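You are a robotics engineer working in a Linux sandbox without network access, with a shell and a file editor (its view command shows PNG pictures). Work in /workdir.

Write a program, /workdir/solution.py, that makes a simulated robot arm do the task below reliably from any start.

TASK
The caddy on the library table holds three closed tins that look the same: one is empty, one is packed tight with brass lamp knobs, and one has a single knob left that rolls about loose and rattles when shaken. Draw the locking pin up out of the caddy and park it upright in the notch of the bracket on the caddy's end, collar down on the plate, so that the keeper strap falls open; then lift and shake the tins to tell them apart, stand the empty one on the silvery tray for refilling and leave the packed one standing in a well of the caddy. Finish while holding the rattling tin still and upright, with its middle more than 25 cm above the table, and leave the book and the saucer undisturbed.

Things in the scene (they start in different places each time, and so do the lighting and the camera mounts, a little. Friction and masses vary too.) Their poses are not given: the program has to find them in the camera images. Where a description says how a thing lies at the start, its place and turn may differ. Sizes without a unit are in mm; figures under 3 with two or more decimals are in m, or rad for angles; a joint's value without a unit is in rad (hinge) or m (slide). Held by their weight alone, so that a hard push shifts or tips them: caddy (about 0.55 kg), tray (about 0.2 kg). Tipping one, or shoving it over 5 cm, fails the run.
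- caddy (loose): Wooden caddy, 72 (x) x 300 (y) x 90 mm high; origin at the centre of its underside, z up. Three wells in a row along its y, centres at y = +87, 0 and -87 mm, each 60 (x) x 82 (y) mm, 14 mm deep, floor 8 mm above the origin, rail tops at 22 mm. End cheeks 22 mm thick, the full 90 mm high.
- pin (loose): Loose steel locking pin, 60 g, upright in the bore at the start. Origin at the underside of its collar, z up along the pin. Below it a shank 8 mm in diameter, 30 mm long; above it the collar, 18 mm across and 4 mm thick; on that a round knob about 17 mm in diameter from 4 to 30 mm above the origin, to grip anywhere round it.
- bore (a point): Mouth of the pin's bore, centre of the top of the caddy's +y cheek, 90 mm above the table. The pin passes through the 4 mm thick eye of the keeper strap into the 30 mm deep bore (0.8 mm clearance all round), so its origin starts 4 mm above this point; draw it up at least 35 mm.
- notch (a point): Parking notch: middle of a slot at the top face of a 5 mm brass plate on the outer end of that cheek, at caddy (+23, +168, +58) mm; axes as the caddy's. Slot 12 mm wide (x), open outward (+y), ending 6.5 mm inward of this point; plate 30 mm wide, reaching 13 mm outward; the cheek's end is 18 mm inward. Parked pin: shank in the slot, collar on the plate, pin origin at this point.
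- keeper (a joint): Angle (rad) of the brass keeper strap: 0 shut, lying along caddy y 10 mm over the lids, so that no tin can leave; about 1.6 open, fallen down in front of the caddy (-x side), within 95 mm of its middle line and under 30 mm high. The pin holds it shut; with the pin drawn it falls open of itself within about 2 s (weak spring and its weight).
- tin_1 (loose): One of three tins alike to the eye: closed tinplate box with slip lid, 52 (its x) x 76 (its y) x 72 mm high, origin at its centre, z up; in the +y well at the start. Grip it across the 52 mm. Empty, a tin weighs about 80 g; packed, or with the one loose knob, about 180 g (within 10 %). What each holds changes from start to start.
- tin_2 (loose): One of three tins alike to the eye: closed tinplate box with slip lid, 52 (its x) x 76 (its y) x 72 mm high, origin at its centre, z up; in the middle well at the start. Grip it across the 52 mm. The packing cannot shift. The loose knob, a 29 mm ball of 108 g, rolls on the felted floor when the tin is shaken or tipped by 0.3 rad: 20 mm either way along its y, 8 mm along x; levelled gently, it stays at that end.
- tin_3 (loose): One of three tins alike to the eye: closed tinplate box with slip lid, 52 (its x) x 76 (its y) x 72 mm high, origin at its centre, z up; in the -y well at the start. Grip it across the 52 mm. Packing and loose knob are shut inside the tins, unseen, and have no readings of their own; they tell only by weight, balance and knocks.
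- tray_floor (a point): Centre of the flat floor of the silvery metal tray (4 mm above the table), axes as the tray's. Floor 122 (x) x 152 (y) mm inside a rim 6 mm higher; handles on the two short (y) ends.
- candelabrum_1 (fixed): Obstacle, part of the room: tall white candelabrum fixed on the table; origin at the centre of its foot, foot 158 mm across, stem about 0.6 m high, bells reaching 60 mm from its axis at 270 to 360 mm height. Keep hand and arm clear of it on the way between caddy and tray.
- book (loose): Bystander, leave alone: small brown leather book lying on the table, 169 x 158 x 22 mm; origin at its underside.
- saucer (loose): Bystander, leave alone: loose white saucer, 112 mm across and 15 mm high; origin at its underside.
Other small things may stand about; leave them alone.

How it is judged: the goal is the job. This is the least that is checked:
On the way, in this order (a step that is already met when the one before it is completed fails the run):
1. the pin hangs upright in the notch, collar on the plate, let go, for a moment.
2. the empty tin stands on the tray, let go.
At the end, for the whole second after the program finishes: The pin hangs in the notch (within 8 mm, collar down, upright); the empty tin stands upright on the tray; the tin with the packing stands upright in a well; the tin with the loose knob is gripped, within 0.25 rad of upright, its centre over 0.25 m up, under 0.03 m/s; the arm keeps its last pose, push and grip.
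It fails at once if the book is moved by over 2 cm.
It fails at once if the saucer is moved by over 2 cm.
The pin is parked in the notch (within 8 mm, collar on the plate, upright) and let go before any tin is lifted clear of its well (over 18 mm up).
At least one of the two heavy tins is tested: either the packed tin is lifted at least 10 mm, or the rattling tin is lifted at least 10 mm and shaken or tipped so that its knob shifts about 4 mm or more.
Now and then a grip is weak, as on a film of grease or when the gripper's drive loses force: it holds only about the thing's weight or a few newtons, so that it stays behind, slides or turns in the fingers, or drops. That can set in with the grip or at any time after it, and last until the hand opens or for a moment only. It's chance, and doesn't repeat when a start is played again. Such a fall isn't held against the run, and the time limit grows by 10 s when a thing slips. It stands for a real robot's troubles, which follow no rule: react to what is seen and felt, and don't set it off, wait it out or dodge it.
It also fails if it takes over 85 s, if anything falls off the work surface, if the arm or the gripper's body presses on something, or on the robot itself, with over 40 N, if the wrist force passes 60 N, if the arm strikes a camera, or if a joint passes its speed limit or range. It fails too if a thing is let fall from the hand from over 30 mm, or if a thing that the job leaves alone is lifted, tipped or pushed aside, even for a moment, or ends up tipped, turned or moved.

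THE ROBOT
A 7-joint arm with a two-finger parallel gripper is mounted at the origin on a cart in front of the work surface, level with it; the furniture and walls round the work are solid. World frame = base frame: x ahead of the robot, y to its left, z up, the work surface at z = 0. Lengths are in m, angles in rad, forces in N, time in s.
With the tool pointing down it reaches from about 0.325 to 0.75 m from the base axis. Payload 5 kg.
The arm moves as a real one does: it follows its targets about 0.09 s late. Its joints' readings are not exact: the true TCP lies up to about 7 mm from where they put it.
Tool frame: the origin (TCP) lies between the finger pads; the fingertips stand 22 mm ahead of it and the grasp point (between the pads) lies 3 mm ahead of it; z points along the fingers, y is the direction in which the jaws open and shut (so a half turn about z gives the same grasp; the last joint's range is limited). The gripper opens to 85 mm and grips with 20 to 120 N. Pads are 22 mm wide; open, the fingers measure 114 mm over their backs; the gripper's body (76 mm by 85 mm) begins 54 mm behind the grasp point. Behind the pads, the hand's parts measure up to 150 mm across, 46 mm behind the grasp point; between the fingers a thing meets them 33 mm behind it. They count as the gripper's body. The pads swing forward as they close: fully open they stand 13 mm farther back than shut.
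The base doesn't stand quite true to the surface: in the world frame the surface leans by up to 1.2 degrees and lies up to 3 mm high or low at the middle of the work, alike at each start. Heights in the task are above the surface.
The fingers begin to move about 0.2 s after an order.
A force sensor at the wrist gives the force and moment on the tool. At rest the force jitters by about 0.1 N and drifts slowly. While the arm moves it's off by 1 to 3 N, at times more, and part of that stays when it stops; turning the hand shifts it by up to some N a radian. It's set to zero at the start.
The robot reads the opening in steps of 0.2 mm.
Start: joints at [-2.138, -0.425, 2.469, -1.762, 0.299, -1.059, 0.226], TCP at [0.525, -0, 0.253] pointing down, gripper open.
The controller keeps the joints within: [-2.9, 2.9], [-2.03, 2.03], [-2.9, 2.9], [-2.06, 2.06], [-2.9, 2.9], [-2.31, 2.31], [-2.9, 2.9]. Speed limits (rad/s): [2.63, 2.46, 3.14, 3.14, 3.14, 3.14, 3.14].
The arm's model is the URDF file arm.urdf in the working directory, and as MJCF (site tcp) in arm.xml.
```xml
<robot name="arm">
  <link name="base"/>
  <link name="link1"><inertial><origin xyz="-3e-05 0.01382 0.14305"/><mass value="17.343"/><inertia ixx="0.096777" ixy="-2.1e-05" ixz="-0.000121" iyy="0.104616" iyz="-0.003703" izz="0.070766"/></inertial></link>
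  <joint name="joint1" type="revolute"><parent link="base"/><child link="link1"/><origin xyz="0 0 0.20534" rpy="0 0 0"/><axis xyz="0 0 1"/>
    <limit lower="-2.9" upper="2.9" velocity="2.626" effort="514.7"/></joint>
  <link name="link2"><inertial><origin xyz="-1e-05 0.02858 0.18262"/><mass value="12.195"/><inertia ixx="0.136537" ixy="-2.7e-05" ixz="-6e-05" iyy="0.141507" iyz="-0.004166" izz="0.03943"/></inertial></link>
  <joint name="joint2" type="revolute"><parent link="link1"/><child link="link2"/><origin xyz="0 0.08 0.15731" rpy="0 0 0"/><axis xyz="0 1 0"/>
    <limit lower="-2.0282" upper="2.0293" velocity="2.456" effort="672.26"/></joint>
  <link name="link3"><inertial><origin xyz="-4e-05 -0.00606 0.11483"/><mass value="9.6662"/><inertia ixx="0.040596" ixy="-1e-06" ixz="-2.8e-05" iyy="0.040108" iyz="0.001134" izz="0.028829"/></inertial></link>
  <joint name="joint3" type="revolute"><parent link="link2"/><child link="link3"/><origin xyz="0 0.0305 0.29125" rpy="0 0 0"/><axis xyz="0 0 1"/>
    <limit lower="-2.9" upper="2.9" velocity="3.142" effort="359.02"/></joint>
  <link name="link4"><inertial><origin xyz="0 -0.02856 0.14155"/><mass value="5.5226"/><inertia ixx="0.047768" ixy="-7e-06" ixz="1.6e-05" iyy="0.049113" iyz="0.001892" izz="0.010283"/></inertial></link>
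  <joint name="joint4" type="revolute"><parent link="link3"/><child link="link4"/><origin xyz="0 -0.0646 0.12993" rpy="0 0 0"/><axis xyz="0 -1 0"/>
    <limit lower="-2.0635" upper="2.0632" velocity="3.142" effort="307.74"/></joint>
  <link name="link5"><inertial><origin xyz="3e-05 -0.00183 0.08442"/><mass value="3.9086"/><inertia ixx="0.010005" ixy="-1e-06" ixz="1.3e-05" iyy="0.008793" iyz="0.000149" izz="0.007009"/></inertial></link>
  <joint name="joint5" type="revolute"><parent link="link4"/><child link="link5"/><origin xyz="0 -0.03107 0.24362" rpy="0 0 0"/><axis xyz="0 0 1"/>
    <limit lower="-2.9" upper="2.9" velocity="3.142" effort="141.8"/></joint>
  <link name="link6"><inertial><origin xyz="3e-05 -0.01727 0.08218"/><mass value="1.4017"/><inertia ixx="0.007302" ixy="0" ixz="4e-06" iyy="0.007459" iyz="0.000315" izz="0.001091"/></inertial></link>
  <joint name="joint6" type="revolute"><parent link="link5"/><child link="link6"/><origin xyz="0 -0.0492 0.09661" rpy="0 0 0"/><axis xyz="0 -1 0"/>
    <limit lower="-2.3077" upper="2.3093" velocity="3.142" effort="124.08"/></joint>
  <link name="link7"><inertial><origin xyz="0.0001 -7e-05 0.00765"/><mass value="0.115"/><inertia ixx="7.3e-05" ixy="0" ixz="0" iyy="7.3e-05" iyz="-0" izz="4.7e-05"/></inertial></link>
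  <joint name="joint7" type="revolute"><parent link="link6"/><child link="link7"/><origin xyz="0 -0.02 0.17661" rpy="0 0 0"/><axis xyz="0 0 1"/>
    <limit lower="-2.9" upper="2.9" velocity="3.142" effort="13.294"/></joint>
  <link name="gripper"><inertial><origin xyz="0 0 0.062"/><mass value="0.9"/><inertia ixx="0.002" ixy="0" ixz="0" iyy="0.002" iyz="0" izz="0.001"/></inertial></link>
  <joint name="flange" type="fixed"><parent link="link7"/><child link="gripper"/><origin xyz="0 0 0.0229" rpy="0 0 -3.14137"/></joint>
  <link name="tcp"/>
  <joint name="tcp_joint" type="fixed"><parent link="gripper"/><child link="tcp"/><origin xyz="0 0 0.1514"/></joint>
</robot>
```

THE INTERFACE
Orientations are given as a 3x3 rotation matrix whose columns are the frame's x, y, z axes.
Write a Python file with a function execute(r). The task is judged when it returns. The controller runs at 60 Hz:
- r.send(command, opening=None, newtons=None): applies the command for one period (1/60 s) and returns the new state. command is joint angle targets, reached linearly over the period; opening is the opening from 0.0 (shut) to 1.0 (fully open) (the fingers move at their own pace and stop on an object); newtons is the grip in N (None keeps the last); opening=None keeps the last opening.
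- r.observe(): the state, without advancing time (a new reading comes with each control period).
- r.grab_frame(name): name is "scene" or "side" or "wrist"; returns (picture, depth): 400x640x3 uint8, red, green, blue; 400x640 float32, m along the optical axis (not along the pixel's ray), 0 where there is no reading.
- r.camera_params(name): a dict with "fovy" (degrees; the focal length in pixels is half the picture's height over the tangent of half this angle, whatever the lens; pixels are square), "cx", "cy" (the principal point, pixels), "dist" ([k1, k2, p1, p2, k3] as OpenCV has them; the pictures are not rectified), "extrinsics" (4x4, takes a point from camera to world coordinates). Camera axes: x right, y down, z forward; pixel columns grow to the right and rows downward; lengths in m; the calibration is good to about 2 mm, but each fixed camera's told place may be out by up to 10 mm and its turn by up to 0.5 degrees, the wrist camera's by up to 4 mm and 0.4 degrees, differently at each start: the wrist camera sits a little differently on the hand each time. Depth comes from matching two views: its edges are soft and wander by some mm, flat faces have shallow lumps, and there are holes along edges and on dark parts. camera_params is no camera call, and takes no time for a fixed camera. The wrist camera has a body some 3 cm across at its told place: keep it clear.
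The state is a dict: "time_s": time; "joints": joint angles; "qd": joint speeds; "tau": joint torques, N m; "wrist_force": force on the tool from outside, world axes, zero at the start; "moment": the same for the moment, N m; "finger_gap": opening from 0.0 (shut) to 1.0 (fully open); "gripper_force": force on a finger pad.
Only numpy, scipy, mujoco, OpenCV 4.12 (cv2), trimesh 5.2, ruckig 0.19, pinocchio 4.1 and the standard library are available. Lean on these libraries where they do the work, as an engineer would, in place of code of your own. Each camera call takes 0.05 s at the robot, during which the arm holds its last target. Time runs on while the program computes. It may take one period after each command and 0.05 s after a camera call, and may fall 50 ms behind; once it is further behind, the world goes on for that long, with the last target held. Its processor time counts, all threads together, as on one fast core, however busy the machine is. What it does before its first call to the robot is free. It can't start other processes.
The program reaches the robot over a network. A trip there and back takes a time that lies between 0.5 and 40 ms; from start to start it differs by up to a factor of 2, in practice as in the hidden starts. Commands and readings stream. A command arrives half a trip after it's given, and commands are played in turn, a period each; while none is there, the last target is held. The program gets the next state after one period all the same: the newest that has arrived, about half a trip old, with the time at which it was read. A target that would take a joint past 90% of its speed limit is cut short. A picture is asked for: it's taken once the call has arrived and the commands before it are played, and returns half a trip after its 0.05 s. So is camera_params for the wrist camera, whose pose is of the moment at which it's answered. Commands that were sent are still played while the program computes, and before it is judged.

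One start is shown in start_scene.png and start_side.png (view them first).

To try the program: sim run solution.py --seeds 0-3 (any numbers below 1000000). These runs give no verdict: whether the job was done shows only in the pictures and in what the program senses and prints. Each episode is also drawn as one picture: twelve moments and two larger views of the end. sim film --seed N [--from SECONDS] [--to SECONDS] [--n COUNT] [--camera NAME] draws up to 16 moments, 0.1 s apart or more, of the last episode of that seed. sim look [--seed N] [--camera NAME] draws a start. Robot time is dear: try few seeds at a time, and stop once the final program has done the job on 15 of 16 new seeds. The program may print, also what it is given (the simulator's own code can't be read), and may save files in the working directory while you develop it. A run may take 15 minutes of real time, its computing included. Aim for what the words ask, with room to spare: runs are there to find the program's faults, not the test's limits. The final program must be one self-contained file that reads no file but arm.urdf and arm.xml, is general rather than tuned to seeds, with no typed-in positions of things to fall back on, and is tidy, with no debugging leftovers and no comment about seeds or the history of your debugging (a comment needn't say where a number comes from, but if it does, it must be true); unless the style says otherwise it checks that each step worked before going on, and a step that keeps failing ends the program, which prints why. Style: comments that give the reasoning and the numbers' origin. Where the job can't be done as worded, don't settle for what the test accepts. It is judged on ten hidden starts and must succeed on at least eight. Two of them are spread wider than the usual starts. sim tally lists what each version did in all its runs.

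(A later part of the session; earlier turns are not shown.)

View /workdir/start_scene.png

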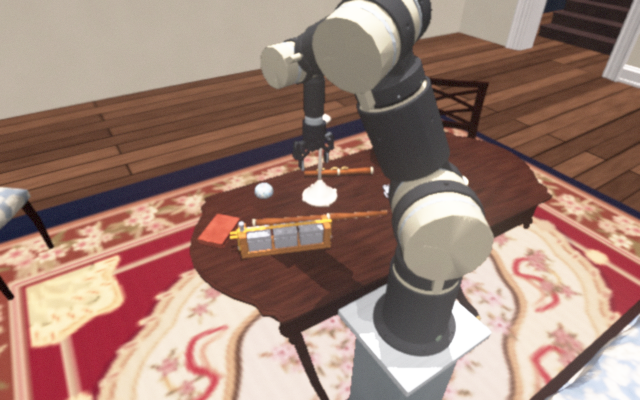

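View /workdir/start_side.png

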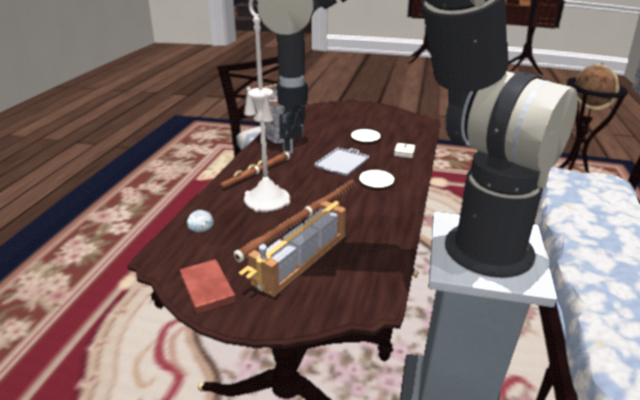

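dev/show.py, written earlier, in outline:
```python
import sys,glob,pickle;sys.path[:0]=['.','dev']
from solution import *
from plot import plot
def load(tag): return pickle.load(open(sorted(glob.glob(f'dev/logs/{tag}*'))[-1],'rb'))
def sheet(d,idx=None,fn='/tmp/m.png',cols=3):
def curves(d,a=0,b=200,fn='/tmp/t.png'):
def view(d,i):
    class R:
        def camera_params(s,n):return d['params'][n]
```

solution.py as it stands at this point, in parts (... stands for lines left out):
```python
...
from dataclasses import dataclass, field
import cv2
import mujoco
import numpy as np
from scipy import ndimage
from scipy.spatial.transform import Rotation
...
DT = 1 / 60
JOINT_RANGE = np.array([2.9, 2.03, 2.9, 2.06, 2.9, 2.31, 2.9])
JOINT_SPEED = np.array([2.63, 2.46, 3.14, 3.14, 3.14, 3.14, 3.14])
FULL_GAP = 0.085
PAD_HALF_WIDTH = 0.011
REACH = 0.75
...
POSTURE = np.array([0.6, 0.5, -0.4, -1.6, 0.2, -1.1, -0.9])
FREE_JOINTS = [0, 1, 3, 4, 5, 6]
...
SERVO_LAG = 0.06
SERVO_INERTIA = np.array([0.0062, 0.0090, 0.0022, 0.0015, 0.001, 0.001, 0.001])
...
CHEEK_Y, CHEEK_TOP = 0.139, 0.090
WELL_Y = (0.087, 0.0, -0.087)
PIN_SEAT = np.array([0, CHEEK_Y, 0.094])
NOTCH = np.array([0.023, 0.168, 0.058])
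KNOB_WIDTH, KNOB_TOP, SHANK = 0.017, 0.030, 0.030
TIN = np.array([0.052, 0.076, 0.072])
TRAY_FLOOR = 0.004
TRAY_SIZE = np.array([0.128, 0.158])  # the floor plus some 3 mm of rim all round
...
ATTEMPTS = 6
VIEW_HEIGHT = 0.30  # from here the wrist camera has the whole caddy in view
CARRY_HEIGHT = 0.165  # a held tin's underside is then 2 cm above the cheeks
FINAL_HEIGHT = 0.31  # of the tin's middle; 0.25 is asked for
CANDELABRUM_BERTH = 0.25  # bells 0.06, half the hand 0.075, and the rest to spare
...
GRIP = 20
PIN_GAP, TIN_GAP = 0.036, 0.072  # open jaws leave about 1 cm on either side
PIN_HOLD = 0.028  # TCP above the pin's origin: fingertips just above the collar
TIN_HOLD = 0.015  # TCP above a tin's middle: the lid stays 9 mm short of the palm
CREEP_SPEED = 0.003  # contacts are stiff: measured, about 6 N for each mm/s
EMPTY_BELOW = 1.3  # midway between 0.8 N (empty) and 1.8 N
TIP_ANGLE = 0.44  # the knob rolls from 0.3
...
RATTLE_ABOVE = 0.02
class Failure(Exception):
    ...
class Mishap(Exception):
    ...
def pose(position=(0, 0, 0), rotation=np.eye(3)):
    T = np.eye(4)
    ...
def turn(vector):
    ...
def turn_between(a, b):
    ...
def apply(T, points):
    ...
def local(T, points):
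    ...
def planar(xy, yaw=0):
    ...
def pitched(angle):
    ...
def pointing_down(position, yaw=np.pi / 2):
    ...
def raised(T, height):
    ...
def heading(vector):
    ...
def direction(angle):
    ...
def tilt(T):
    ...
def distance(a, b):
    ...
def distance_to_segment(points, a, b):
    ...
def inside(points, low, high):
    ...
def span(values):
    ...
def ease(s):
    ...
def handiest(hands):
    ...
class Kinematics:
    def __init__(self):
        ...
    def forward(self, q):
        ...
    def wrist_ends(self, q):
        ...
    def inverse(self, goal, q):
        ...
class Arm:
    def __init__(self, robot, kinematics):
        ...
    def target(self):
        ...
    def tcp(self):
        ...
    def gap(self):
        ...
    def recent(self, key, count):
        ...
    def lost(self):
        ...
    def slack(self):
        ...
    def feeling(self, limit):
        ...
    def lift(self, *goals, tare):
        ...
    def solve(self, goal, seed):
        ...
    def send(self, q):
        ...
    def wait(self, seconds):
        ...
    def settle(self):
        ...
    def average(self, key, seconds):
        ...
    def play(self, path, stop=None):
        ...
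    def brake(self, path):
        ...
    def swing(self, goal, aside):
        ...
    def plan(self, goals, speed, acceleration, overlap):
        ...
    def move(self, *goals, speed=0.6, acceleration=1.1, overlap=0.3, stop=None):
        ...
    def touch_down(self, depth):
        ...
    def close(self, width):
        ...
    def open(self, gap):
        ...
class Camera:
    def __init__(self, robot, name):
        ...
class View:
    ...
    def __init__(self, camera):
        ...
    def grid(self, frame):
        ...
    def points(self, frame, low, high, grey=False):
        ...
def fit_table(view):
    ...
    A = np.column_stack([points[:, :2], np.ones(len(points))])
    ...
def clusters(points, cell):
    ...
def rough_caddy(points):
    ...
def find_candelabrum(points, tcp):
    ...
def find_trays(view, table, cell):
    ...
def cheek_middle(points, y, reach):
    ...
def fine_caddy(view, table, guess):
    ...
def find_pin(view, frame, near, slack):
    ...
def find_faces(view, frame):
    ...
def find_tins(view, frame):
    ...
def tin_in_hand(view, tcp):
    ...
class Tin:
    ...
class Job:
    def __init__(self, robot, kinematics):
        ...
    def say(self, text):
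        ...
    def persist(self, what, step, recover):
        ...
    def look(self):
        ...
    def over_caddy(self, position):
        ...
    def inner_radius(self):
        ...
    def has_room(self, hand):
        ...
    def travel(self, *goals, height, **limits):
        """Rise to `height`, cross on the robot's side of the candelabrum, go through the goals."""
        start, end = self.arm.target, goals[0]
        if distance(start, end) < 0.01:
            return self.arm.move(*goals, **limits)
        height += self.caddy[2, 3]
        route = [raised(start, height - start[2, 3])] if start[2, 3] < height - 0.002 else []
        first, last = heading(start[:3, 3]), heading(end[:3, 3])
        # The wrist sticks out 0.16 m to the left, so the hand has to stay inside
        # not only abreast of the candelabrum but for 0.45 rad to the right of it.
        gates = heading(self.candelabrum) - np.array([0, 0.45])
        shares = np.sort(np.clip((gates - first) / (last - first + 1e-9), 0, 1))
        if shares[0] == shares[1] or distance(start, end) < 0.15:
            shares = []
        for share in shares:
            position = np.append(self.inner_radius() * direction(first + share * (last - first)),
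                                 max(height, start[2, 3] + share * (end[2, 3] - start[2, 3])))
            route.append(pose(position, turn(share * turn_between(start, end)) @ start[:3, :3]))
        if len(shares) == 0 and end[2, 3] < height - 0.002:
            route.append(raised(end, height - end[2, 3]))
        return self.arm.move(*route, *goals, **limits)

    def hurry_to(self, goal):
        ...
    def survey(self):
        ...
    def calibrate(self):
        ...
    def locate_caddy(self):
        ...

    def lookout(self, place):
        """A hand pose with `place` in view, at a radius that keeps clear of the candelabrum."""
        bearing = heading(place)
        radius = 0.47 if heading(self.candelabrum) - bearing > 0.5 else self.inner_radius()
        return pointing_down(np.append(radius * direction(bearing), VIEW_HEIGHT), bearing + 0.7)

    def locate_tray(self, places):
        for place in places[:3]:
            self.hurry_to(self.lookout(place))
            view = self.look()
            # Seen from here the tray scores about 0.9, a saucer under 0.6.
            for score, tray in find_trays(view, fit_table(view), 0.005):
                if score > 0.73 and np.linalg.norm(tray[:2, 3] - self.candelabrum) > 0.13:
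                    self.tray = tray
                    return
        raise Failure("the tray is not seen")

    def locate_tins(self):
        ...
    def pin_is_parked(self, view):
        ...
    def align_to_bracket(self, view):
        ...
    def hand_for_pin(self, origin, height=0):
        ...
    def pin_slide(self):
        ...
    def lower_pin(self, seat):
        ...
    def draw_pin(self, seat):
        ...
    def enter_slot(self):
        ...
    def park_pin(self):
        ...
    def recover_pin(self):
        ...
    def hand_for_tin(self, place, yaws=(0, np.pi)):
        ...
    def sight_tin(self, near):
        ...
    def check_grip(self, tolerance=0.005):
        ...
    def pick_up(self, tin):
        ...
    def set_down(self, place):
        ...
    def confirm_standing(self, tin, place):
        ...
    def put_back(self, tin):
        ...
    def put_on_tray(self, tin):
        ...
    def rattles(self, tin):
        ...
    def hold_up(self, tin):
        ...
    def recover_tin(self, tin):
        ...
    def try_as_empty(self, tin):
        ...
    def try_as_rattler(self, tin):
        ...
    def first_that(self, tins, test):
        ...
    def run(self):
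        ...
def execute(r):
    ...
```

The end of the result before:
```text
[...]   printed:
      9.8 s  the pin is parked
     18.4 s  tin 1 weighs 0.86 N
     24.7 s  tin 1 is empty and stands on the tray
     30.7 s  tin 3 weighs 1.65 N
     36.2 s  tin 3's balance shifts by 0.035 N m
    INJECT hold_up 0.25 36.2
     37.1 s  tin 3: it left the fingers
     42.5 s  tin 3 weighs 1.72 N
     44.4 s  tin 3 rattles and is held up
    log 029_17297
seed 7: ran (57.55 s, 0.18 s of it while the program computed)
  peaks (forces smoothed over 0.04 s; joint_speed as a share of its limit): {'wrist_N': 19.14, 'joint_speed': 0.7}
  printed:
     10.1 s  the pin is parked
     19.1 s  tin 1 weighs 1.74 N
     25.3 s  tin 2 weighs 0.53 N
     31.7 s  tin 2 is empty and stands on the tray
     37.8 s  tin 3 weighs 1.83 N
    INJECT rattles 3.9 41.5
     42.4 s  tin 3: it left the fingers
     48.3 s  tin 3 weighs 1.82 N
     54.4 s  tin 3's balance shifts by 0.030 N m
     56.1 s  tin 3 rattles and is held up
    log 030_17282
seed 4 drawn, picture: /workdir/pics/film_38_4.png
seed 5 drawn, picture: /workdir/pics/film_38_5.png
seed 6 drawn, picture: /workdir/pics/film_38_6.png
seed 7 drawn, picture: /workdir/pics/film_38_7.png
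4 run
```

```bash
cd /workdir; wc -l solution.py; sed -n '1,80p;/^class Kinematics/,/^# ---- Seeing/p' solution.py; python - <<'E'
import ast,re
s=open('/workdir/solution.py').read()
for n in set(re.findall(r'def (\w+)',s))|set(re.findall(r'^([A-Z_]{3,})',s,re.M)):
    if len(re.findall(r'\b'+n+r'\b',s))<2:print('unused',n)
E
```

```text
1048 solution.py
"""Unlock the caddy, stand the empty tin on the tray and hold up the one that rattles.

The fixed cameras say roughly where things are; the wrist camera, calibrated on
the finger pads, says exactly. The pin is moved from its bore to the notch. Tins
are hefted until the light one turns up, and that one goes on the tray. A heavy
tin is then tipped to and fro: a loose knob rolls from end to end, which changes
the tin's balance. Any grip can fail, so each step is checked by sight or feel,
and a thing that has slipped is looked for and gripped anew.

Lengths are in m, angles in rad, forces in N; a pose is a 4x4 matrix.
"""
from dataclasses import dataclass, field

import cv2
import mujoco
import numpy as np
from scipy import ndimage
from scipy.spatial.transform import Rotation

cv2.setNumThreads(1)

# ---- The robot, from its description ----
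DT = 1 / 60
JOINT_RANGE = np.array([2.9, 2.03, 2.9, 2.06, 2.9, 2.31, 2.9])
JOINT_SPEED = np.array([2.63, 2.46, 3.14, 3.14, 3.14, 3.14, 3.14])
FULL_GAP = 0.085
PAD_HALF_WIDTH = 0.011
REACH = 0.75

# In the start posture joint 1 runs out of range at the tray and joint 4 at the
# nearest tin. With joint 3 held at -0.4 the other six reach everything; the
# other entries only seed the inverse kinematics.
POSTURE = np.array([0.6, 0.5, -0.4, -1.6, 0.2, -1.1, -0.9])
FREE_JOINTS = [0, 1, 3, 4, 5, 6]

# The joints follow like damped springs, and the shoulder rings at about 10 rad/s.
# Commanding q + LAG q' + INERTIA q'' cancels most of that (fitted to logged moves).
SERVO_LAG = 0.06
SERVO_INERTIA = np.array([0.0062, 0.0090, 0.0022, 0.0015, 0.001, 0.001, 0.001])

# ---- The things, from their descriptions (caddy frame) ----
CHEEK_Y, CHEEK_TOP = 0.139, 0.090
WELL_Y = (0.087, 0.0, -0.087)
PIN_SEAT = np.array([0, CHEEK_Y, 0.094])
NOTCH = np.array([0.023, 0.168, 0.058])
KNOB_WIDTH, KNOB_TOP, SHANK = 0.017, 0.030, 0.030
TIN = np.array([0.052, 0.076, 0.072])
TRAY_FLOOR = 0.004
TRAY_SIZE = np.array([0.128, 0.158])  # the floor plus some 3 mm of rim all round

# ---- How the job is done ----
ATTEMPTS = 6
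VIEW_HEIGHT = 0.30  # from here the wrist camera has the whole caddy in view
CARRY_HEIGHT = 0.165  # a held tin's underside is then 2 cm above the cheeks
FINAL_HEIGHT = 0.31  # of the tin's middle; 0.25 is asked for
CANDELABRUM_BERTH = 0.25  # bells 0.06, half the hand 0.075, and the rest to spare
# The lightest grip is ample for 2 N of weight, and it lets a thing that meets
# an obstacle slide in the pads soonest.
GRIP = 20
PIN_GAP, TIN_GAP = 0.036, 0.072  # open jaws leave about 1 cm on either side
PIN_HOLD = 0.028  # TCP above the pin's origin: fingertips just above the collar
TIN_HOLD = 0.015  # TCP above a tin's middle: the lid stays 9 mm short of the palm
CREEP_SPEED = 0.003  # contacts are stiff: measured, about 6 N for each mm/s
EMPTY_BELOW = 1.3  # midway between 0.8 N (empty) and 1.8 N
TIP_ANGLE = 0.44  # the knob rolls from 0.3
# The 108 g knob moving 40 mm changes the moment by 0.042 N m; packed tins
# were measured at under 0.01.
RATTLE_ABOVE = 0.02


class Failure(Exception):
    """The job cannot go on."""


class Mishap(Exception):
    """A step went wrong and may be tried again."""


# ---- Geometry ----

class Kinematics:
    def __init__(self):
        self.model = mujoco.MjModel.from_xml_path("arm.xml")
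        self.data = mujoco.MjData(self.model)

    def forward(self, q):
        self.data.qpos[:] = q
        mujoco.mj_kinematics(self.model, self.data)
        return pose(self.data.site_xpos[0], self.data.site_xmat[0].reshape(3, 3))

    def wrist_ends(self, q):
        """The ends of joint 6's housing, as measured in the depth pictures."""
        self.forward(q)
        link = self.data.body("link6")
        return link.xpos + np.outer([-0.06, 0.142], link.xmat.reshape(3, 3)[:, 1])

    def inverse(self, goal, q):
        """Newton's method from q with joint 3 held; None if the goal is out of reach."""
        q, jacobian = q.copy(), np.zeros((6, 7))
        for _ in range(40):
            T = self.forward(q)
            error = np.concatenate([goal[:3, 3] - T[:3, 3], turn_between(T, goal)])
            mujoco.mj_comPos(self.model, self.data)
            mujoco.mj_jacSite(self.model, self.data, jacobian[:3], jacobian[3:], 0)
            step = np.linalg.solve(jacobian[:, FREE_JOINTS], error)
            size = np.abs(step).max()
            q[FREE_JOINTS] += step * min(1, 0.3 / (size + 1e-12))
            if size < 1e-3:
                # The elbow is kept 0.2 rad short of straight, where speeds blow up.
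                return q if np.all(np.abs(q) < JOINT_RANGE - 0.03) and q[3] < -0.2 else None
        return None


class Arm:
    def __init__(self, robot, kinematics):
        self.robot, self.kin = robot, kinematics
        self.states = [robot.observe()]
        self.q = np.array(self.states[0]["joints"])
        self.opening = 1.0
        self.held_width = None

    @property
    def target(self):
        return self.kin.forward(self.q)

    @property
    def tcp(self):
        return self.kin.forward(self.states[-1]["joints"])

    @property
    def gap(self):
        return self.states[-1]["finger_gap"] * FULL_GAP

    def recent(self, key, count):
        return np.array([state[key] for state in self.states[-count:]])

    def lost(self):
        """Have the fingers closed on what they held?"""
        return self.held_width is not None and self.gap < self.held_width - 0.006

    def slack(self):
        """Has the gripper's drive lost its force?"""
        return self.recent("gripper_force", 3).max() < 0.6 * GRIP

    def feeling(self, limit):
        """A test for the wrist force having changed by `limit` from what it is now."""
        rest = self.recent("wrist_force", 6).mean(axis=0)
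        return lambda: np.linalg.norm(self.recent("wrist_force", 2).mean(axis=0) - rest) > limit

    def lift(self, *goals, tare):
        """Lift slowly; False if the thing is caught, pulling 10 N below the `tare` reading."""
        return self.move(*goals, speed=0.07, stop=lambda: self.recent("wrist_force", 2)[:, 2].max() < tare - 10)

    def solve(self, goal, seed):
        q = self.kin.inverse(goal, seed)
        if q is None:
            raise Failure(f"the pose at {goal[:3, 3].round(3)} is out of reach")
        return q

    def send(self, q):
        self.states.append(self.robot.send(q, self.opening, GRIP))

    def wait(self, seconds):
        for _ in range(round(seconds / DT)):
            self.send(self.q)

    def settle(self):
        """Wait until no joint has moved by 0.5 mrad in a tenth of a second."""
        for _ in range(45):
            self.send(self.q)
            if np.ptp(self.recent("joints", 6), axis=0).max() < 5e-4:
                break

    def average(self, key, seconds):
        self.settle()
        self.wait(seconds)
        return self.recent(key, round(seconds / DT)).mean(axis=0)

    def play(self, path, stop=None):
        """Follow a joint path; False if `stop` cut it short."""
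        padded = np.vstack([self.q, path, path[-1]])
        commands = (path + SERVO_LAG * (padded[2:] - padded[:-2]) / (2 * DT)
                    + SERVO_INERTIA * np.diff(padded, 2, axis=0) / DT ** 2)
        for i, command in enumerate(commands):
            self.q = path[i]
            self.send(command)
            if stop and stop():
                self.q = np.array(self.states[-1]["joints"])
                return False
            if self.lost():
                self.held_width = None
                self.brake(path[i:])
                raise Mishap("it left the fingers")
        return True

    def brake(self, path):
        """Come to rest along the remaining path within 0.3 s."""
        progress = np.cumsum(np.linspace(1, 0, 18))
        self.play(np.column_stack([np.interp(progress, np.arange(len(path)), q) for q in path.T]))

    def swing(self, goal, aside):
        """Change to POSTURE in joint space, the hand first giving way by the vector `aside`."""
        q = self.solve(goal, POSTURE)
        via = self.solve(pose(aside) @ self.target, self.q)
        seconds = 1.875 * np.max(np.abs(q - self.q) / (0.75 * JOINT_SPEED))
        times = np.arange(1, int(seconds / DT) + 2)[:, None] * DT
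        self.play(self.q + ease(times / 0.8) * (via - self.q) + ease(times / seconds) * (q - via))

    def plan(self, goals, speed, acceleration, overlap):
        """Straight legs through the goals, each begun before the last has ended."""
        start = self.target
        legs, begin, last, last_course, previous = [], 0, 0, np.zeros(3), start
        for goal in goals:
            shift, twist = goal[:3, 3] - previous[:3, 3], turn_between(previous, goal)
            # A turn of the hand counts like a move of a point 0.2 m up the wrist.
            length = max(np.linalg.norm(shift), 0.2 * np.linalg.norm(twist))
            seconds = max(1.875 * length / speed, np.sqrt(5.77 * length / acceleration),
                          0.45 if length > 0.002 else 0.1)
            # Legs that run much the same way overlap more, which keeps the speed even.
            course = shift / (np.linalg.norm(shift) + 1e-9)
            begin += last - max(overlap, 0.6 * (course @ last_course)) * min(last, seconds)
            legs.append((begin, seconds, shift, twist))
            last, last_course, previous = seconds, course, goal
        times = np.arange(1, int((begin + last) / DT) + 2) * DT
        positions, rotations = start[:3, 3], Rotation.from_matrix(start[:3, :3])
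        for begin, seconds, shift, twist in legs:
            share = ease((times - begin) / seconds)[:, None]
            positions = positions + share * shift
            rotations = Rotation.from_rotvec(share * twist) * rotations
        path = [self.q, self.q]
        for position, rotation in zip(positions, rotations.as_matrix()):
            path.append(self.solve(pose(position, rotation), 2 * path[-1] - path[-2]))
        return np.array(path[1:])

    def move(self, *goals, speed=0.6, acceleration=1.1, overlap=0.3, stop=None):
        path = self.plan(goals, speed, acceleration, overlap)
        haste = np.max(np.abs(np.diff(path, axis=0)) / DT / (0.7 * JOINT_SPEED))
        if haste > 1:
            path = self.plan(goals, speed / haste, acceleration / haste ** 2, overlap)
        return self.play(path[1:], stop)

    def touch_down(self, depth):
        """Creep down until something takes the load, by `depth` at most."""
        self.wait(0.12)
        end = self.solve(raised(self.target, -depth), self.q)
        path = np.linspace(self.q, end, int(depth / CREEP_SPEED / DT))
        self.play(path, self.feeling(1.5))

    def close(self, width):
        """Grip a thing of the given width."""
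        self.opening = 0.0
        self.wait(0.3)
        for _ in range(70):
            if np.ptp(self.recent("finger_gap", 5)) < 0.004:
                break
            self.send(self.q)
        if abs(self.gap - width) > 0.004:
            raise Mishap(f"the fingers closed to {1000 * self.gap:.0f} mm")
        self.held_width = self.gap

    def open(self, gap):
        self.opening, self.held_width = gap / FULL_GAP, None
        for _ in range(90):
            if abs(self.gap - gap) < 0.004:
                break
            self.send(self.q)


# ---- Seeing ----
unused execute
```

```bash
cd /workdir; sim run solution.py --seeds 100-107 | grep -v "printed"
```

```text
seed 100: ran (14.57 s)
  peaks (forces smoothed over 0.04 s; joint_speed as a share of its limit): {'wrist_N': 6.91, 'joint_speed': 0.7}
     10.0 s  the pin is parked
     13.2 s  stopped: the tray is not seen
seed 101: ran (53.65 s)
  peaks (forces smoothed over 0.04 s; joint_speed as a share of its limit): {'wrist_N': 15.77, 'joint_speed': 0.69}
     10.2 s  the pin is parked
     19.3 s  tin 1 weighs 0.84 N
     26.1 s  tin 1 is empty and stands on the tray
     32.2 s  tin 3 weighs 1.63 N
     37.7 s  tin 3's balance shifts by 0.001 N m
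     45.2 s  tin 2 weighs 1.92 N
     50.6 s  tin 2's balance shifts by 0.040 N m
     52.3 s  tin 2 rattles and is held up
seed 102: ran (53.23 s)
  peaks (forces smoothed over 0.04 s; joint_speed as a share of its limit): {'wrist_N': 20.17, 'joint_speed': 0.7}
     10.3 s  the pin is parked
     19.2 s  tin 1 weighs 1.65 N
     25.6 s  tin 2 weighs 1.84 N
     31.9 s  tin 3 weighs 0.79 N
     38.5 s  tin 3 is empty and stands on the tray
     44.7 s  tin 2 weighs 1.67 N
     50.2 s  tin 2's balance shifts by 0.041 N m
     51.9 s  tin 2 rattles and is held up
seed 103: ran (14.81 s)
  peaks (forces smoothed over 0.04 s; joint_speed as a share of its limit): {'wrist_N': 7.41, 'joint_speed': 0.7}
     10.3 s  the pin is parked
     13.5 s  stopped: the tray is not seen
seed 104: ran (40.43 s)
  peaks (forces smoothed over 0.04 s; joint_speed as a share of its limit): {'wrist_N': 17.94, 'joint_speed': 0.7}
     10.1 s  the pin is parked
     19.3 s  tin 1 weighs 0.82 N
     25.8 s  tin 1 is empty and stands on the tray
     31.9 s  tin 3 weighs 1.76 N
     37.4 s  tin 3's balance shifts by 0.038 N m
     39.1 s  tin 3 rattles and is held up
seed 105: ran (46.94 s)
  peaks (forces smoothed over 0.04 s; joint_speed as a share of its limit): {'wrist_N': 18.46, 'joint_speed': 0.7}
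     10.2 s  the pin is parked
     19.4 s  tin 1 weighs 1.79 N
     25.8 s  tin 2 weighs 0.71 N
     32.3 s  tin 2 is empty and stands on the tray
     38.4 s  tin 3 weighs 1.64 N
     43.9 s  tin 3's balance shifts by 0.037 N m
     45.6 s  tin 3 rattles and is held up
seed 106: ran (64.43 s)
  peaks (forces smoothed over 0.04 s; joint_speed as a share of its limit): {'wrist_N': 19.4, 'joint_speed': 0.69}
     10.2 s  the pin is parked
     18.4 s  tin 1 weighs 1.74 N
     24.8 s  tin 2 weighs 1.72 N
     31.2 s  tin 3 weighs 0.81 N
     37.6 s  tin 3 is empty and stands on the tray
     43.8 s  tin 2 weighs 1.74 N
     49.2 s  tin 2's balance shifts by 0.000 N m
     56.0 s  tin 1 weighs 1.65 N
     61.4 s  tin 1's balance shifts by 0.043 N m
     63.1 s  tin 1 rattles and is held up
seed 107: ran (54.45 s)
  peaks (forces smoothed over 0.04 s; joint_speed as a share of its limit): {'wrist_N': 22.12, 'joint_speed': 0.7}
     10.4 s  the pin is parked
     18.9 s  tin 1 weighs 2.01 N
     25.3 s  tin 2 weighs 0.83 N
     32.1 s  tin 2 is empty and stands on the tray
     41.9 s  tin 3: it is not coming with the hand
     45.8 s  tin 3 weighs 1.93 N
     51.4 s  tin 3's balance shifts by 0.047 N m
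     53.1 s  tin 3 rattles and is held up
seed 100 drawn, picture: /workdir/pics/film_46_100.png
seed 101 drawn, picture: /workdir/pics/film_46_101.png
seed 102 drawn, picture: /workdir/pics/film_46_102.png
seed 103 drawn, picture: /workdir/pics/film_46_103.png
seed 104 drawn, picture: /workdir/pics/film_46_104.png
seed 105 drawn, picture: /workdir/pics/film_46_105.png
seed 106 drawn, picture: /workdir/pics/film_46_106.png
seed 107 drawn, picture: /workdir/pics/film_46_107.png
8 run
```

```bash
cd /workdir; cat solution.py > dev/trayprobe.py; cat >> dev/trayprobe.py <<'E'

def _run(self):
    places=self.survey();print(np.round(places,3))
    away = np.append(self.arm.tcp[:2, 3] - self.candelabrum, 0)
    self.arm.swing(self.over_caddy([0, 0, VIEW_HEIGHT]), 0.06 * away / np.linalg.norm(away))
    self.calibrate();self.locate_tray(places)
Job.run=_run
E
cat dev/wrap.py >> dev/trayprobe.py; sim run dev/trayprobe.py --seeds 100,103 || (sim run dev/trayprobe.py --seeds 100;sim run dev/trayprobe.py --seeds 103);  python - <<'E'
import sys;sys.path[:0]=['.','dev']
from show import *
ims=[]
for tag in ('032','033'):
    d=load(tag);row=[]
    for i in (0,3,len(d['frames'])-1):
        v,tcp=view(d,i);print(tag,i,[(round(float(s),2),T[:2,3].round(3)) for s,T in find_trays(v,fit_table(v),.005 if i else .008)]);row.append(d['frames'][i][1][0][...,::-1])
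    ims.append(np.hstack(row))
cv2.imwrite('/tmp/m.png',np.vstack(ims))
E
```

View /tmp/m.png

```text
seed 100: ran (7.2 s, 0.17 s of it while the program computed)
  peaks (forces smoothed over 0.04 s; joint_speed as a share of its limit): {'wrist_N': 1.54, 'joint_speed': 0.7}
  printed:
    [[ 0.56  -0.376 -0.011]
     [ 0.32  -0.328 -0.012]]
      5.8 s  stopped: the tray is not seen
    log 032_18012
seed 103: ran (7.27 s, 0.17 s of it while the program computed)
  peaks (forces smoothed over 0.04 s; joint_speed as a share of its limit): {'wrist_N': 1.53, 'joint_speed': 0.7}
  printed:
    [[ 0.528 -0.352 -0.004]
     [ 0.328 -0.312 -0.005]]
      5.8 s  stopped: the tray is not seen
    log 033_18880
seed 100 drawn, picture: /workdir/pics/film_48_100.png
seed 103 drawn, picture: /workdir/pics/film_48_103.png
2 run
032 0 [(0.79, array([ 0.56 , -0.376])), (0.74, array([ 0.664, -0.096])), (0.66, array([ 0.32 , -0.328]))]
032 3 [(0.68, array([ 0.53 , -0.405])), (0.57, array([ 0.305, -0.31 ]))]
032 4 []
033 0 [(0.81, array([ 0.528, -0.352])), (0.75, array([ 0.648, -0.08 ])), (0.65, array([ 0.328, -0.312]))]
033 3 [(0.68, array([ 0.51 , -0.375]))]
033 4 [(0.63, array([ 0.51 , -0.375]))]
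```

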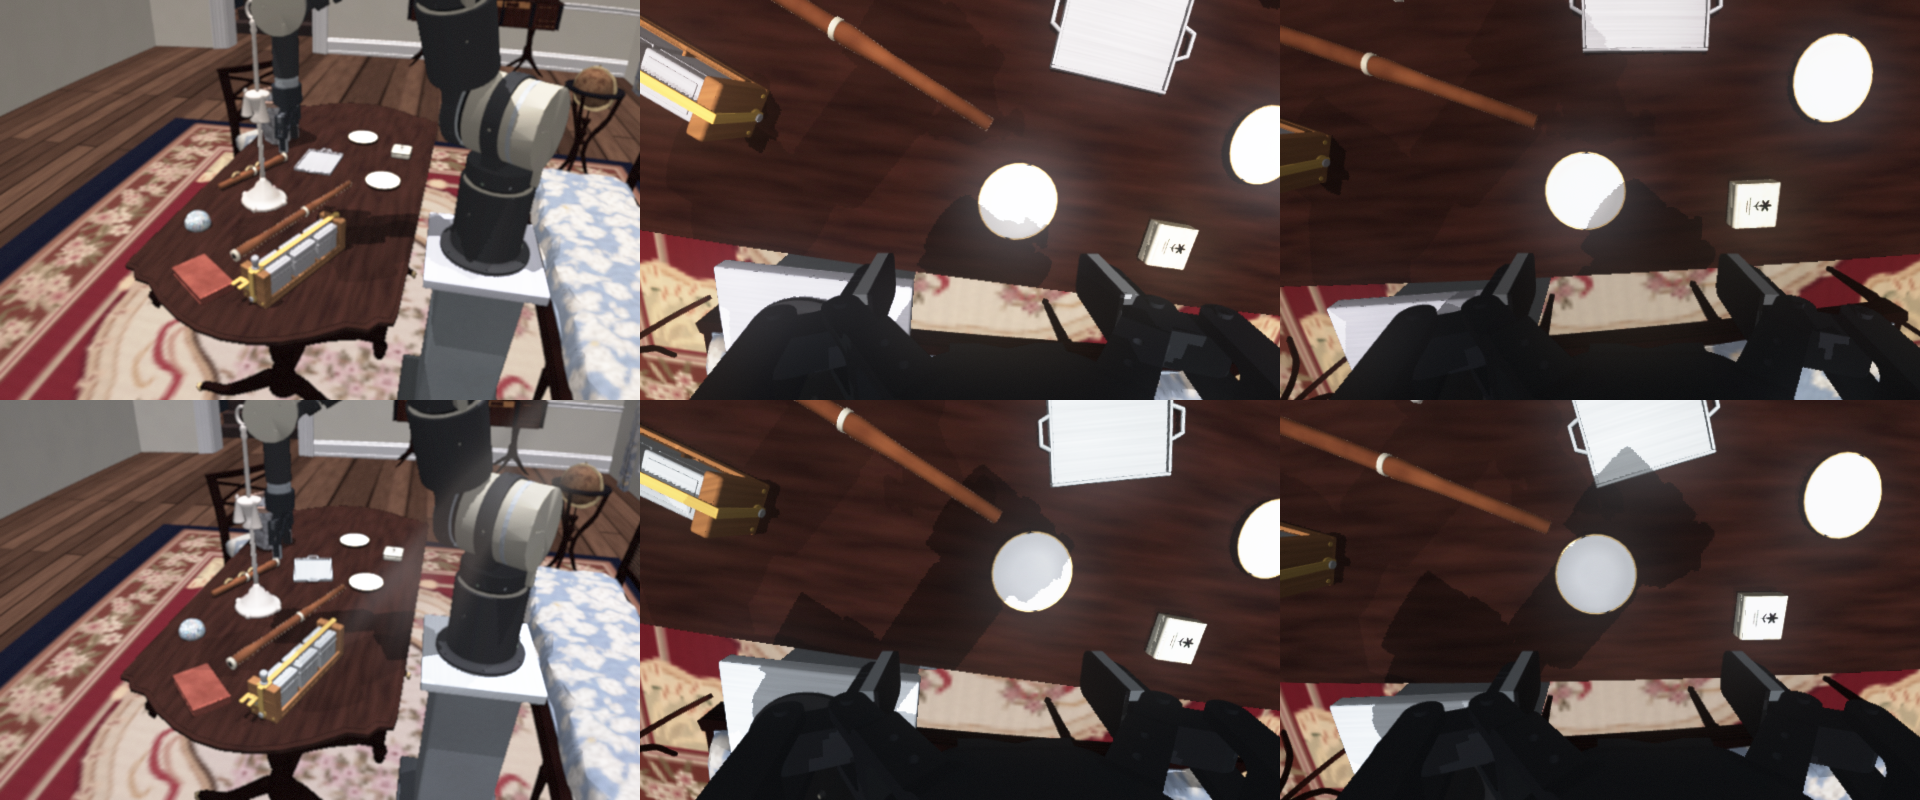

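```bash
cd /workdir; python - <<'E'
s=open('solution.py').read()
i=s.index("        bearing = heading(place)");j=s.index("    def locate_tray")
s=s[:i]+'''        # The picture's long side runs outward, and the hand is a little to the right
        # of the place so that the fingers do not hide it.
        bearing = heading(place) - 0.12
        radius = 0.47 if heading(self.candelabrum) - bearing > WRIST_SWEEP else self.inner_radius()
        return pointing_down(np.append(radius * direction(bearing), VIEW_HEIGHT), bearing + 1.35)

'''+s[j:]
a='''        # The wrist sticks out 0.16 m to the left, so the hand has to stay inside
        # not only abreast of the candelabrum but for 0.45 rad to the right of it.
        gates = heading(self.candelabrum) - np.array([0, 0.45])'''
assert a in s
s=s.replace(a,"        gates = heading(self.candelabrum) - np.array([0, WRIST_SWEEP])")
s=s.replace("# The lightest grip is","""# The wrist sticks out 0.16 m to the left, so the hand has to stay inside not only
# abreast of the candelabrum but for this angle to the right of it.
WRIST_SWEEP = 0.45
# The lightest grip is""")
open('solution.py','w').write(s)
E
cat > dev/fov.py <<'E'
import sys;sys.path[:0]=['.','dev']
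from show import *
d=load('032');v,tcp=view(d,3);mount=np.linalg.inv(tcp)@v.pose
hand=ndimage.binary_closing((v.depth<.2)&(v.depth>0),iterations=4)
j=Job.__new__(Job);j.candelabrum=np.array([.655,-.08]);K=Kinematics()
g=np.mgrid[-.09:.091:.01,-.09:.091:.01].reshape(2,-1).T;g=g[np.hypot(*g.T)<.095]
for y in np.arange(-.28,-.55,-.05):
    row=[]
    for x in np.arange(.36,.62,.04):
        w=1
        for e in ((0,0),(.04,.04),(0,.04),(.03,0),(-.01,-.01)):
            H=j.lookout(np.array([x+e[0],y+e[1],0]));assert K.inverse(H,POSTURE) is not None
            p=local(H@mount,np.c_[g+[x,y],np.zeros(len(g))])@v.matrix.T;u=(p[:,:2]/p[:,2:]).astype(int)
            ok=(u[:,0]>=0)&(u[:,0]<640)&(u[:,1]>=0)&(u[:,1]<400);ok[ok]=~hand[u[ok,1],u[ok,0]];w=min(w,ok.mean())
        row.append('%.2f'%w)
    print('%.2f'%y,*row)
E
python dev/fov.py; python dev/clear2.py | cut -c1-30,95-
```

```text
-0.28 1.00 1.00 1.00 1.00 1.00 0.98 0.94
-0.33 1.00 1.00 1.00 1.00 0.99 0.95 0.90
-0.38 1.00 1.00 1.00 0.99 0.96 0.91 0.85
-0.43 1.00 1.00 0.99 0.95 0.91 0.86 0.81
-0.48 1.00 0.98 0.95 0.90 0.85 0.81 0.74
-0.53 0.96 0.93 0.89 0.84 0.79 0.74 0.67
(0.41, 0.09) -0.55 (0.55, -0.3ouse': 0.031, 'l6': 0.068, 'fore': 0.077, 'elbow': 0.146, 'hand': 0.033} 0.033
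(0.41, 0.09) -0.55 (0.56, -0.4ouse': 0.066, 'l6': 0.068, 'fore': 0.131, 'elbow': 0.054, 'hand': 0.033} 0.033
(0.41, 0.09) -0.55 (0.39, -0.3ouse': 0.066, 'l6': 0.068, 'fore': 0.131, 'elbow': 0.183, 'hand': 0.033} 0.033
(0.41, 0.09) -0.55 (0.4, -0.48use': 0.066, 'l6': 0.068, 'fore': 0.131, 'elbow': 0.094, 'hand': 0.033} 0.033
(0.52, 0.1) -0.55 (0.55, -0.34se': 0.031, 'l6': 0.068, 'fore': 0.077, 'elbow': 0.146, 'hand': 0.033} 0.033
(0.52, 0.1) -0.55 (0.56, -0.45se': 0.061, 'l6': 0.068, 'fore': 0.128, 'elbow': 0.054, 'hand': 0.033} 0.033
(0.52, 0.1) -0.55 (0.39, -0.32se': 0.061, 'l6': 0.068, 'fore': 0.128, 'elbow': 0.183, 'hand': 0.033} 0.033
(0.52, 0.1) -0.55 (0.4, -0.48)e': 0.061, 'l6': 0.068, 'fore': 0.128, 'elbow': 0.094, 'hand': 0.033} 0.033
(0.52, 0.1) 0.05 (0.55, -0.34)use': 0.031, 'l6': 0.05, 'fore': 0.064, 'elbow': 0.146, 'hand': 0.033} 0.033
(0.52, 0.1) 0.05 (0.56, -0.45)use': 0.039, 'l6': 0.05, 'fore': 0.064, 'elbow': 0.054, 'hand': 0.033} 0.033
(0.52, 0.1) 0.05 (0.39, -0.32)use': 0.039, 'l6': 0.05, 'fore': 0.064, 'elbow': 0.183, 'hand': 0.033} 0.033
(0.52, 0.1) 0.05 (0.4, -0.48) se': 0.039, 'l6': 0.05, 'fore': 0.064, 'elbow': 0.094, 'hand': 0.033} 0.033
(0.51, 0.28) -0.55 (0.55, -0.3
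(0.51, 0.28) -0.55 (0.56, -0.4
(0.51, 0.28) -0.55 (0.39, -0.3
(0.51, 0.28) -0.55 (0.4, -0.48
(0.41, 0.29) 0.1 (0.55, -0.34)e': 0.031, 'l6': 0.068, 'fore': 0.077, 'elbow': 0.146, 'hand': 0.033} 0.033
(0.41, 0.29) 0.1 (0.56, -0.45)e': 0.066, 'l6': 0.068, 'fore': 0.131, 'elbow': 0.054, 'hand': 0.033} 0.033
(0.41, 0.29) 0.1 (0.39, -0.32)e': 0.066, 'l6': 0.068, 'fore': 0.131, 'elbow': 0.183, 'hand': 0.033} 0.033
(0.41, 0.29) 0.1 (0.4, -0.48) ': 0.066, 'l6': 0.068, 'fore': 0.131, 'elbow': 0.094, 'hand': 0.033} 0.033
```

```bash
cd /workdir; for p in "0.12 1.1" "0.2 1.35" "0.2 1.2" "0.12 0.95" "0.05 0.95"; do set -- $p; echo == $p; sed "s/heading(place) - 0.12/heading(place) - $1/; s/bearing + 1.35/bearing + $2/" solution.py > /tmp/solution.py; sed "s#^from show import \*#from show import *\nexec(open('/tmp/solution.py').read())#" dev/fov.py > /tmp/fov.py; python /tmp/fov.py; done
```

```text
== 0.12 1.1
-0.28 1.00 1.00 1.00 1.00 0.95 0.83 0.64
-0.33 1.00 1.00 1.00 0.97 0.89 0.78 0.66
-0.38 1.00 1.00 0.97 0.90 0.81 0.69 0.57
-0.43 1.00 0.96 0.89 0.80 0.70 0.59 0.47
-0.48 0.94 0.86 0.78 0.68 0.58 0.47 0.36
-0.53 0.81 0.73 0.65 0.55 0.45 0.35 0.25
== 0.2 1.35
-0.28 1.00 1.00 0.97 0.91 0.84 0.76 0.66
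-0.33 1.00 0.97 0.91 0.85 0.78 0.69 0.60
-0.38 0.96 0.91 0.86 0.79 0.71 0.62 0.54
-0.43 0.90 0.84 0.78 0.71 0.63 0.54 0.46
-0.48 0.82 0.75 0.69 0.62 0.54 0.46 0.37
-0.53 0.72 0.66 0.59 0.52 0.45 0.37 0.29
== 0.2 1.2
-0.28 1.00 1.00 0.97 0.89 0.78 0.67 0.54
-0.33 1.00 0.97 0.90 0.81 0.70 0.58 0.46
-0.38 0.96 0.89 0.81 0.71 0.60 0.48 0.37
-0.43 0.87 0.79 0.70 0.60 0.49 0.39 0.27
-0.48 0.75 0.67 0.58 0.48 0.38 0.27 0.17
-0.53 0.60 0.53 0.44 0.35 0.26 0.17 0.09
== 0.12 0.95
-0.28 1.00 1.00 1.00 1.00 0.92 0.70 0.48
-0.33 1.00 1.00 1.00 0.94 0.83 0.69 0.54
-0.38 1.00 1.00 0.94 0.84 0.71 0.58 0.43
-0.43 0.99 0.94 0.84 0.71 0.58 0.44 0.30
-0.48 0.88 0.80 0.67 0.56 0.44 0.31 0.18
-0.53 0.73 0.63 0.52 0.40 0.27 0.17 0.08
== 0.05 0.95
-0.28 1.00 1.00 1.00 1.00 0.90 0.78 0.64
-0.33 1.00 1.00 1.00 1.00 0.97 0.82 0.62
-0.38 1.00 1.00 1.00 0.98 0.90 0.80 0.68
-0.43 1.00 1.00 0.98 0.90 0.81 0.69 0.56
-0.48 1.00 0.94 0.89 0.79 0.68 0.56 0.43
-0.53 0.91 0.84 0.73 0.65 0.54 0.42 0.30
```

```bash
cd /workdir; for p in "0.12 1.6" "0.05 1.45" "0.08 1.57" "0.0 1.35"; do set -- $p; echo == $p; sed "s/heading(place) - 0.12/heading(place) - $1/; s/bearing + 1.35/bearing + $2/" solution.py > /tmp/solution.py; python /tmp/fov.py; done
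```

```text
== 0.12 1.6
-0.28 1.00 1.00 1.00 1.00 1.00 1.00 1.00
-0.33 1.00 1.00 1.00 1.00 1.00 1.00 1.00
-0.38 1.00 1.00 1.00 1.00 1.00 1.00 1.00
-0.43 1.00 1.00 1.00 1.00 1.00 1.00 1.00
-0.48 1.00 1.00 1.00 1.00 1.00 1.00 1.00
-0.53 1.00 1.00 1.00 1.00 1.00 1.00 0.94
== 0.05 1.45
-0.28 1.00 1.00 1.00 1.00 1.00 1.00 1.00
-0.33 1.00 1.00 1.00 1.00 1.00 1.00 1.00
-0.38 1.00 1.00 1.00 1.00 1.00 1.00 1.00
-0.43 1.00 1.00 1.00 1.00 1.00 1.00 1.00
-0.48 1.00 1.00 1.00 1.00 1.00 1.00 1.00
-0.53 1.00 1.00 1.00 1.00 1.00 1.00 0.97
== 0.08 1.57
-0.28 1.00 1.00 1.00 1.00 1.00 1.00 1.00
-0.33 1.00 1.00 1.00 1.00 1.00 1.00 1.00
-0.38 1.00 1.00 1.00 1.00 1.00 1.00 1.00
-0.43 1.00 1.00 1.00 1.00 1.00 1.00 1.00
-0.48 1.00 1.00 1.00 1.00 1.00 1.00 1.00
-0.53 1.00 1.00 1.00 1.00 1.00 1.00 0.96
== 0.0 1.35
-0.28 1.00 1.00 1.00 1.00 1.00 1.00 1.00
-0.33 1.00 1.00 1.00 1.00 1.00 1.00 1.00
-0.38 1.00 1.00 1.00 1.00 1.00 1.00 1.00
-0.43 1.00 1.00 1.00 1.00 1.00 1.00 0.99
-0.48 1.00 1.00 1.00 1.00 1.00 1.00 1.00
-0.53 1.00 1.00 1.00 1.00 1.00 1.00 0.97
```

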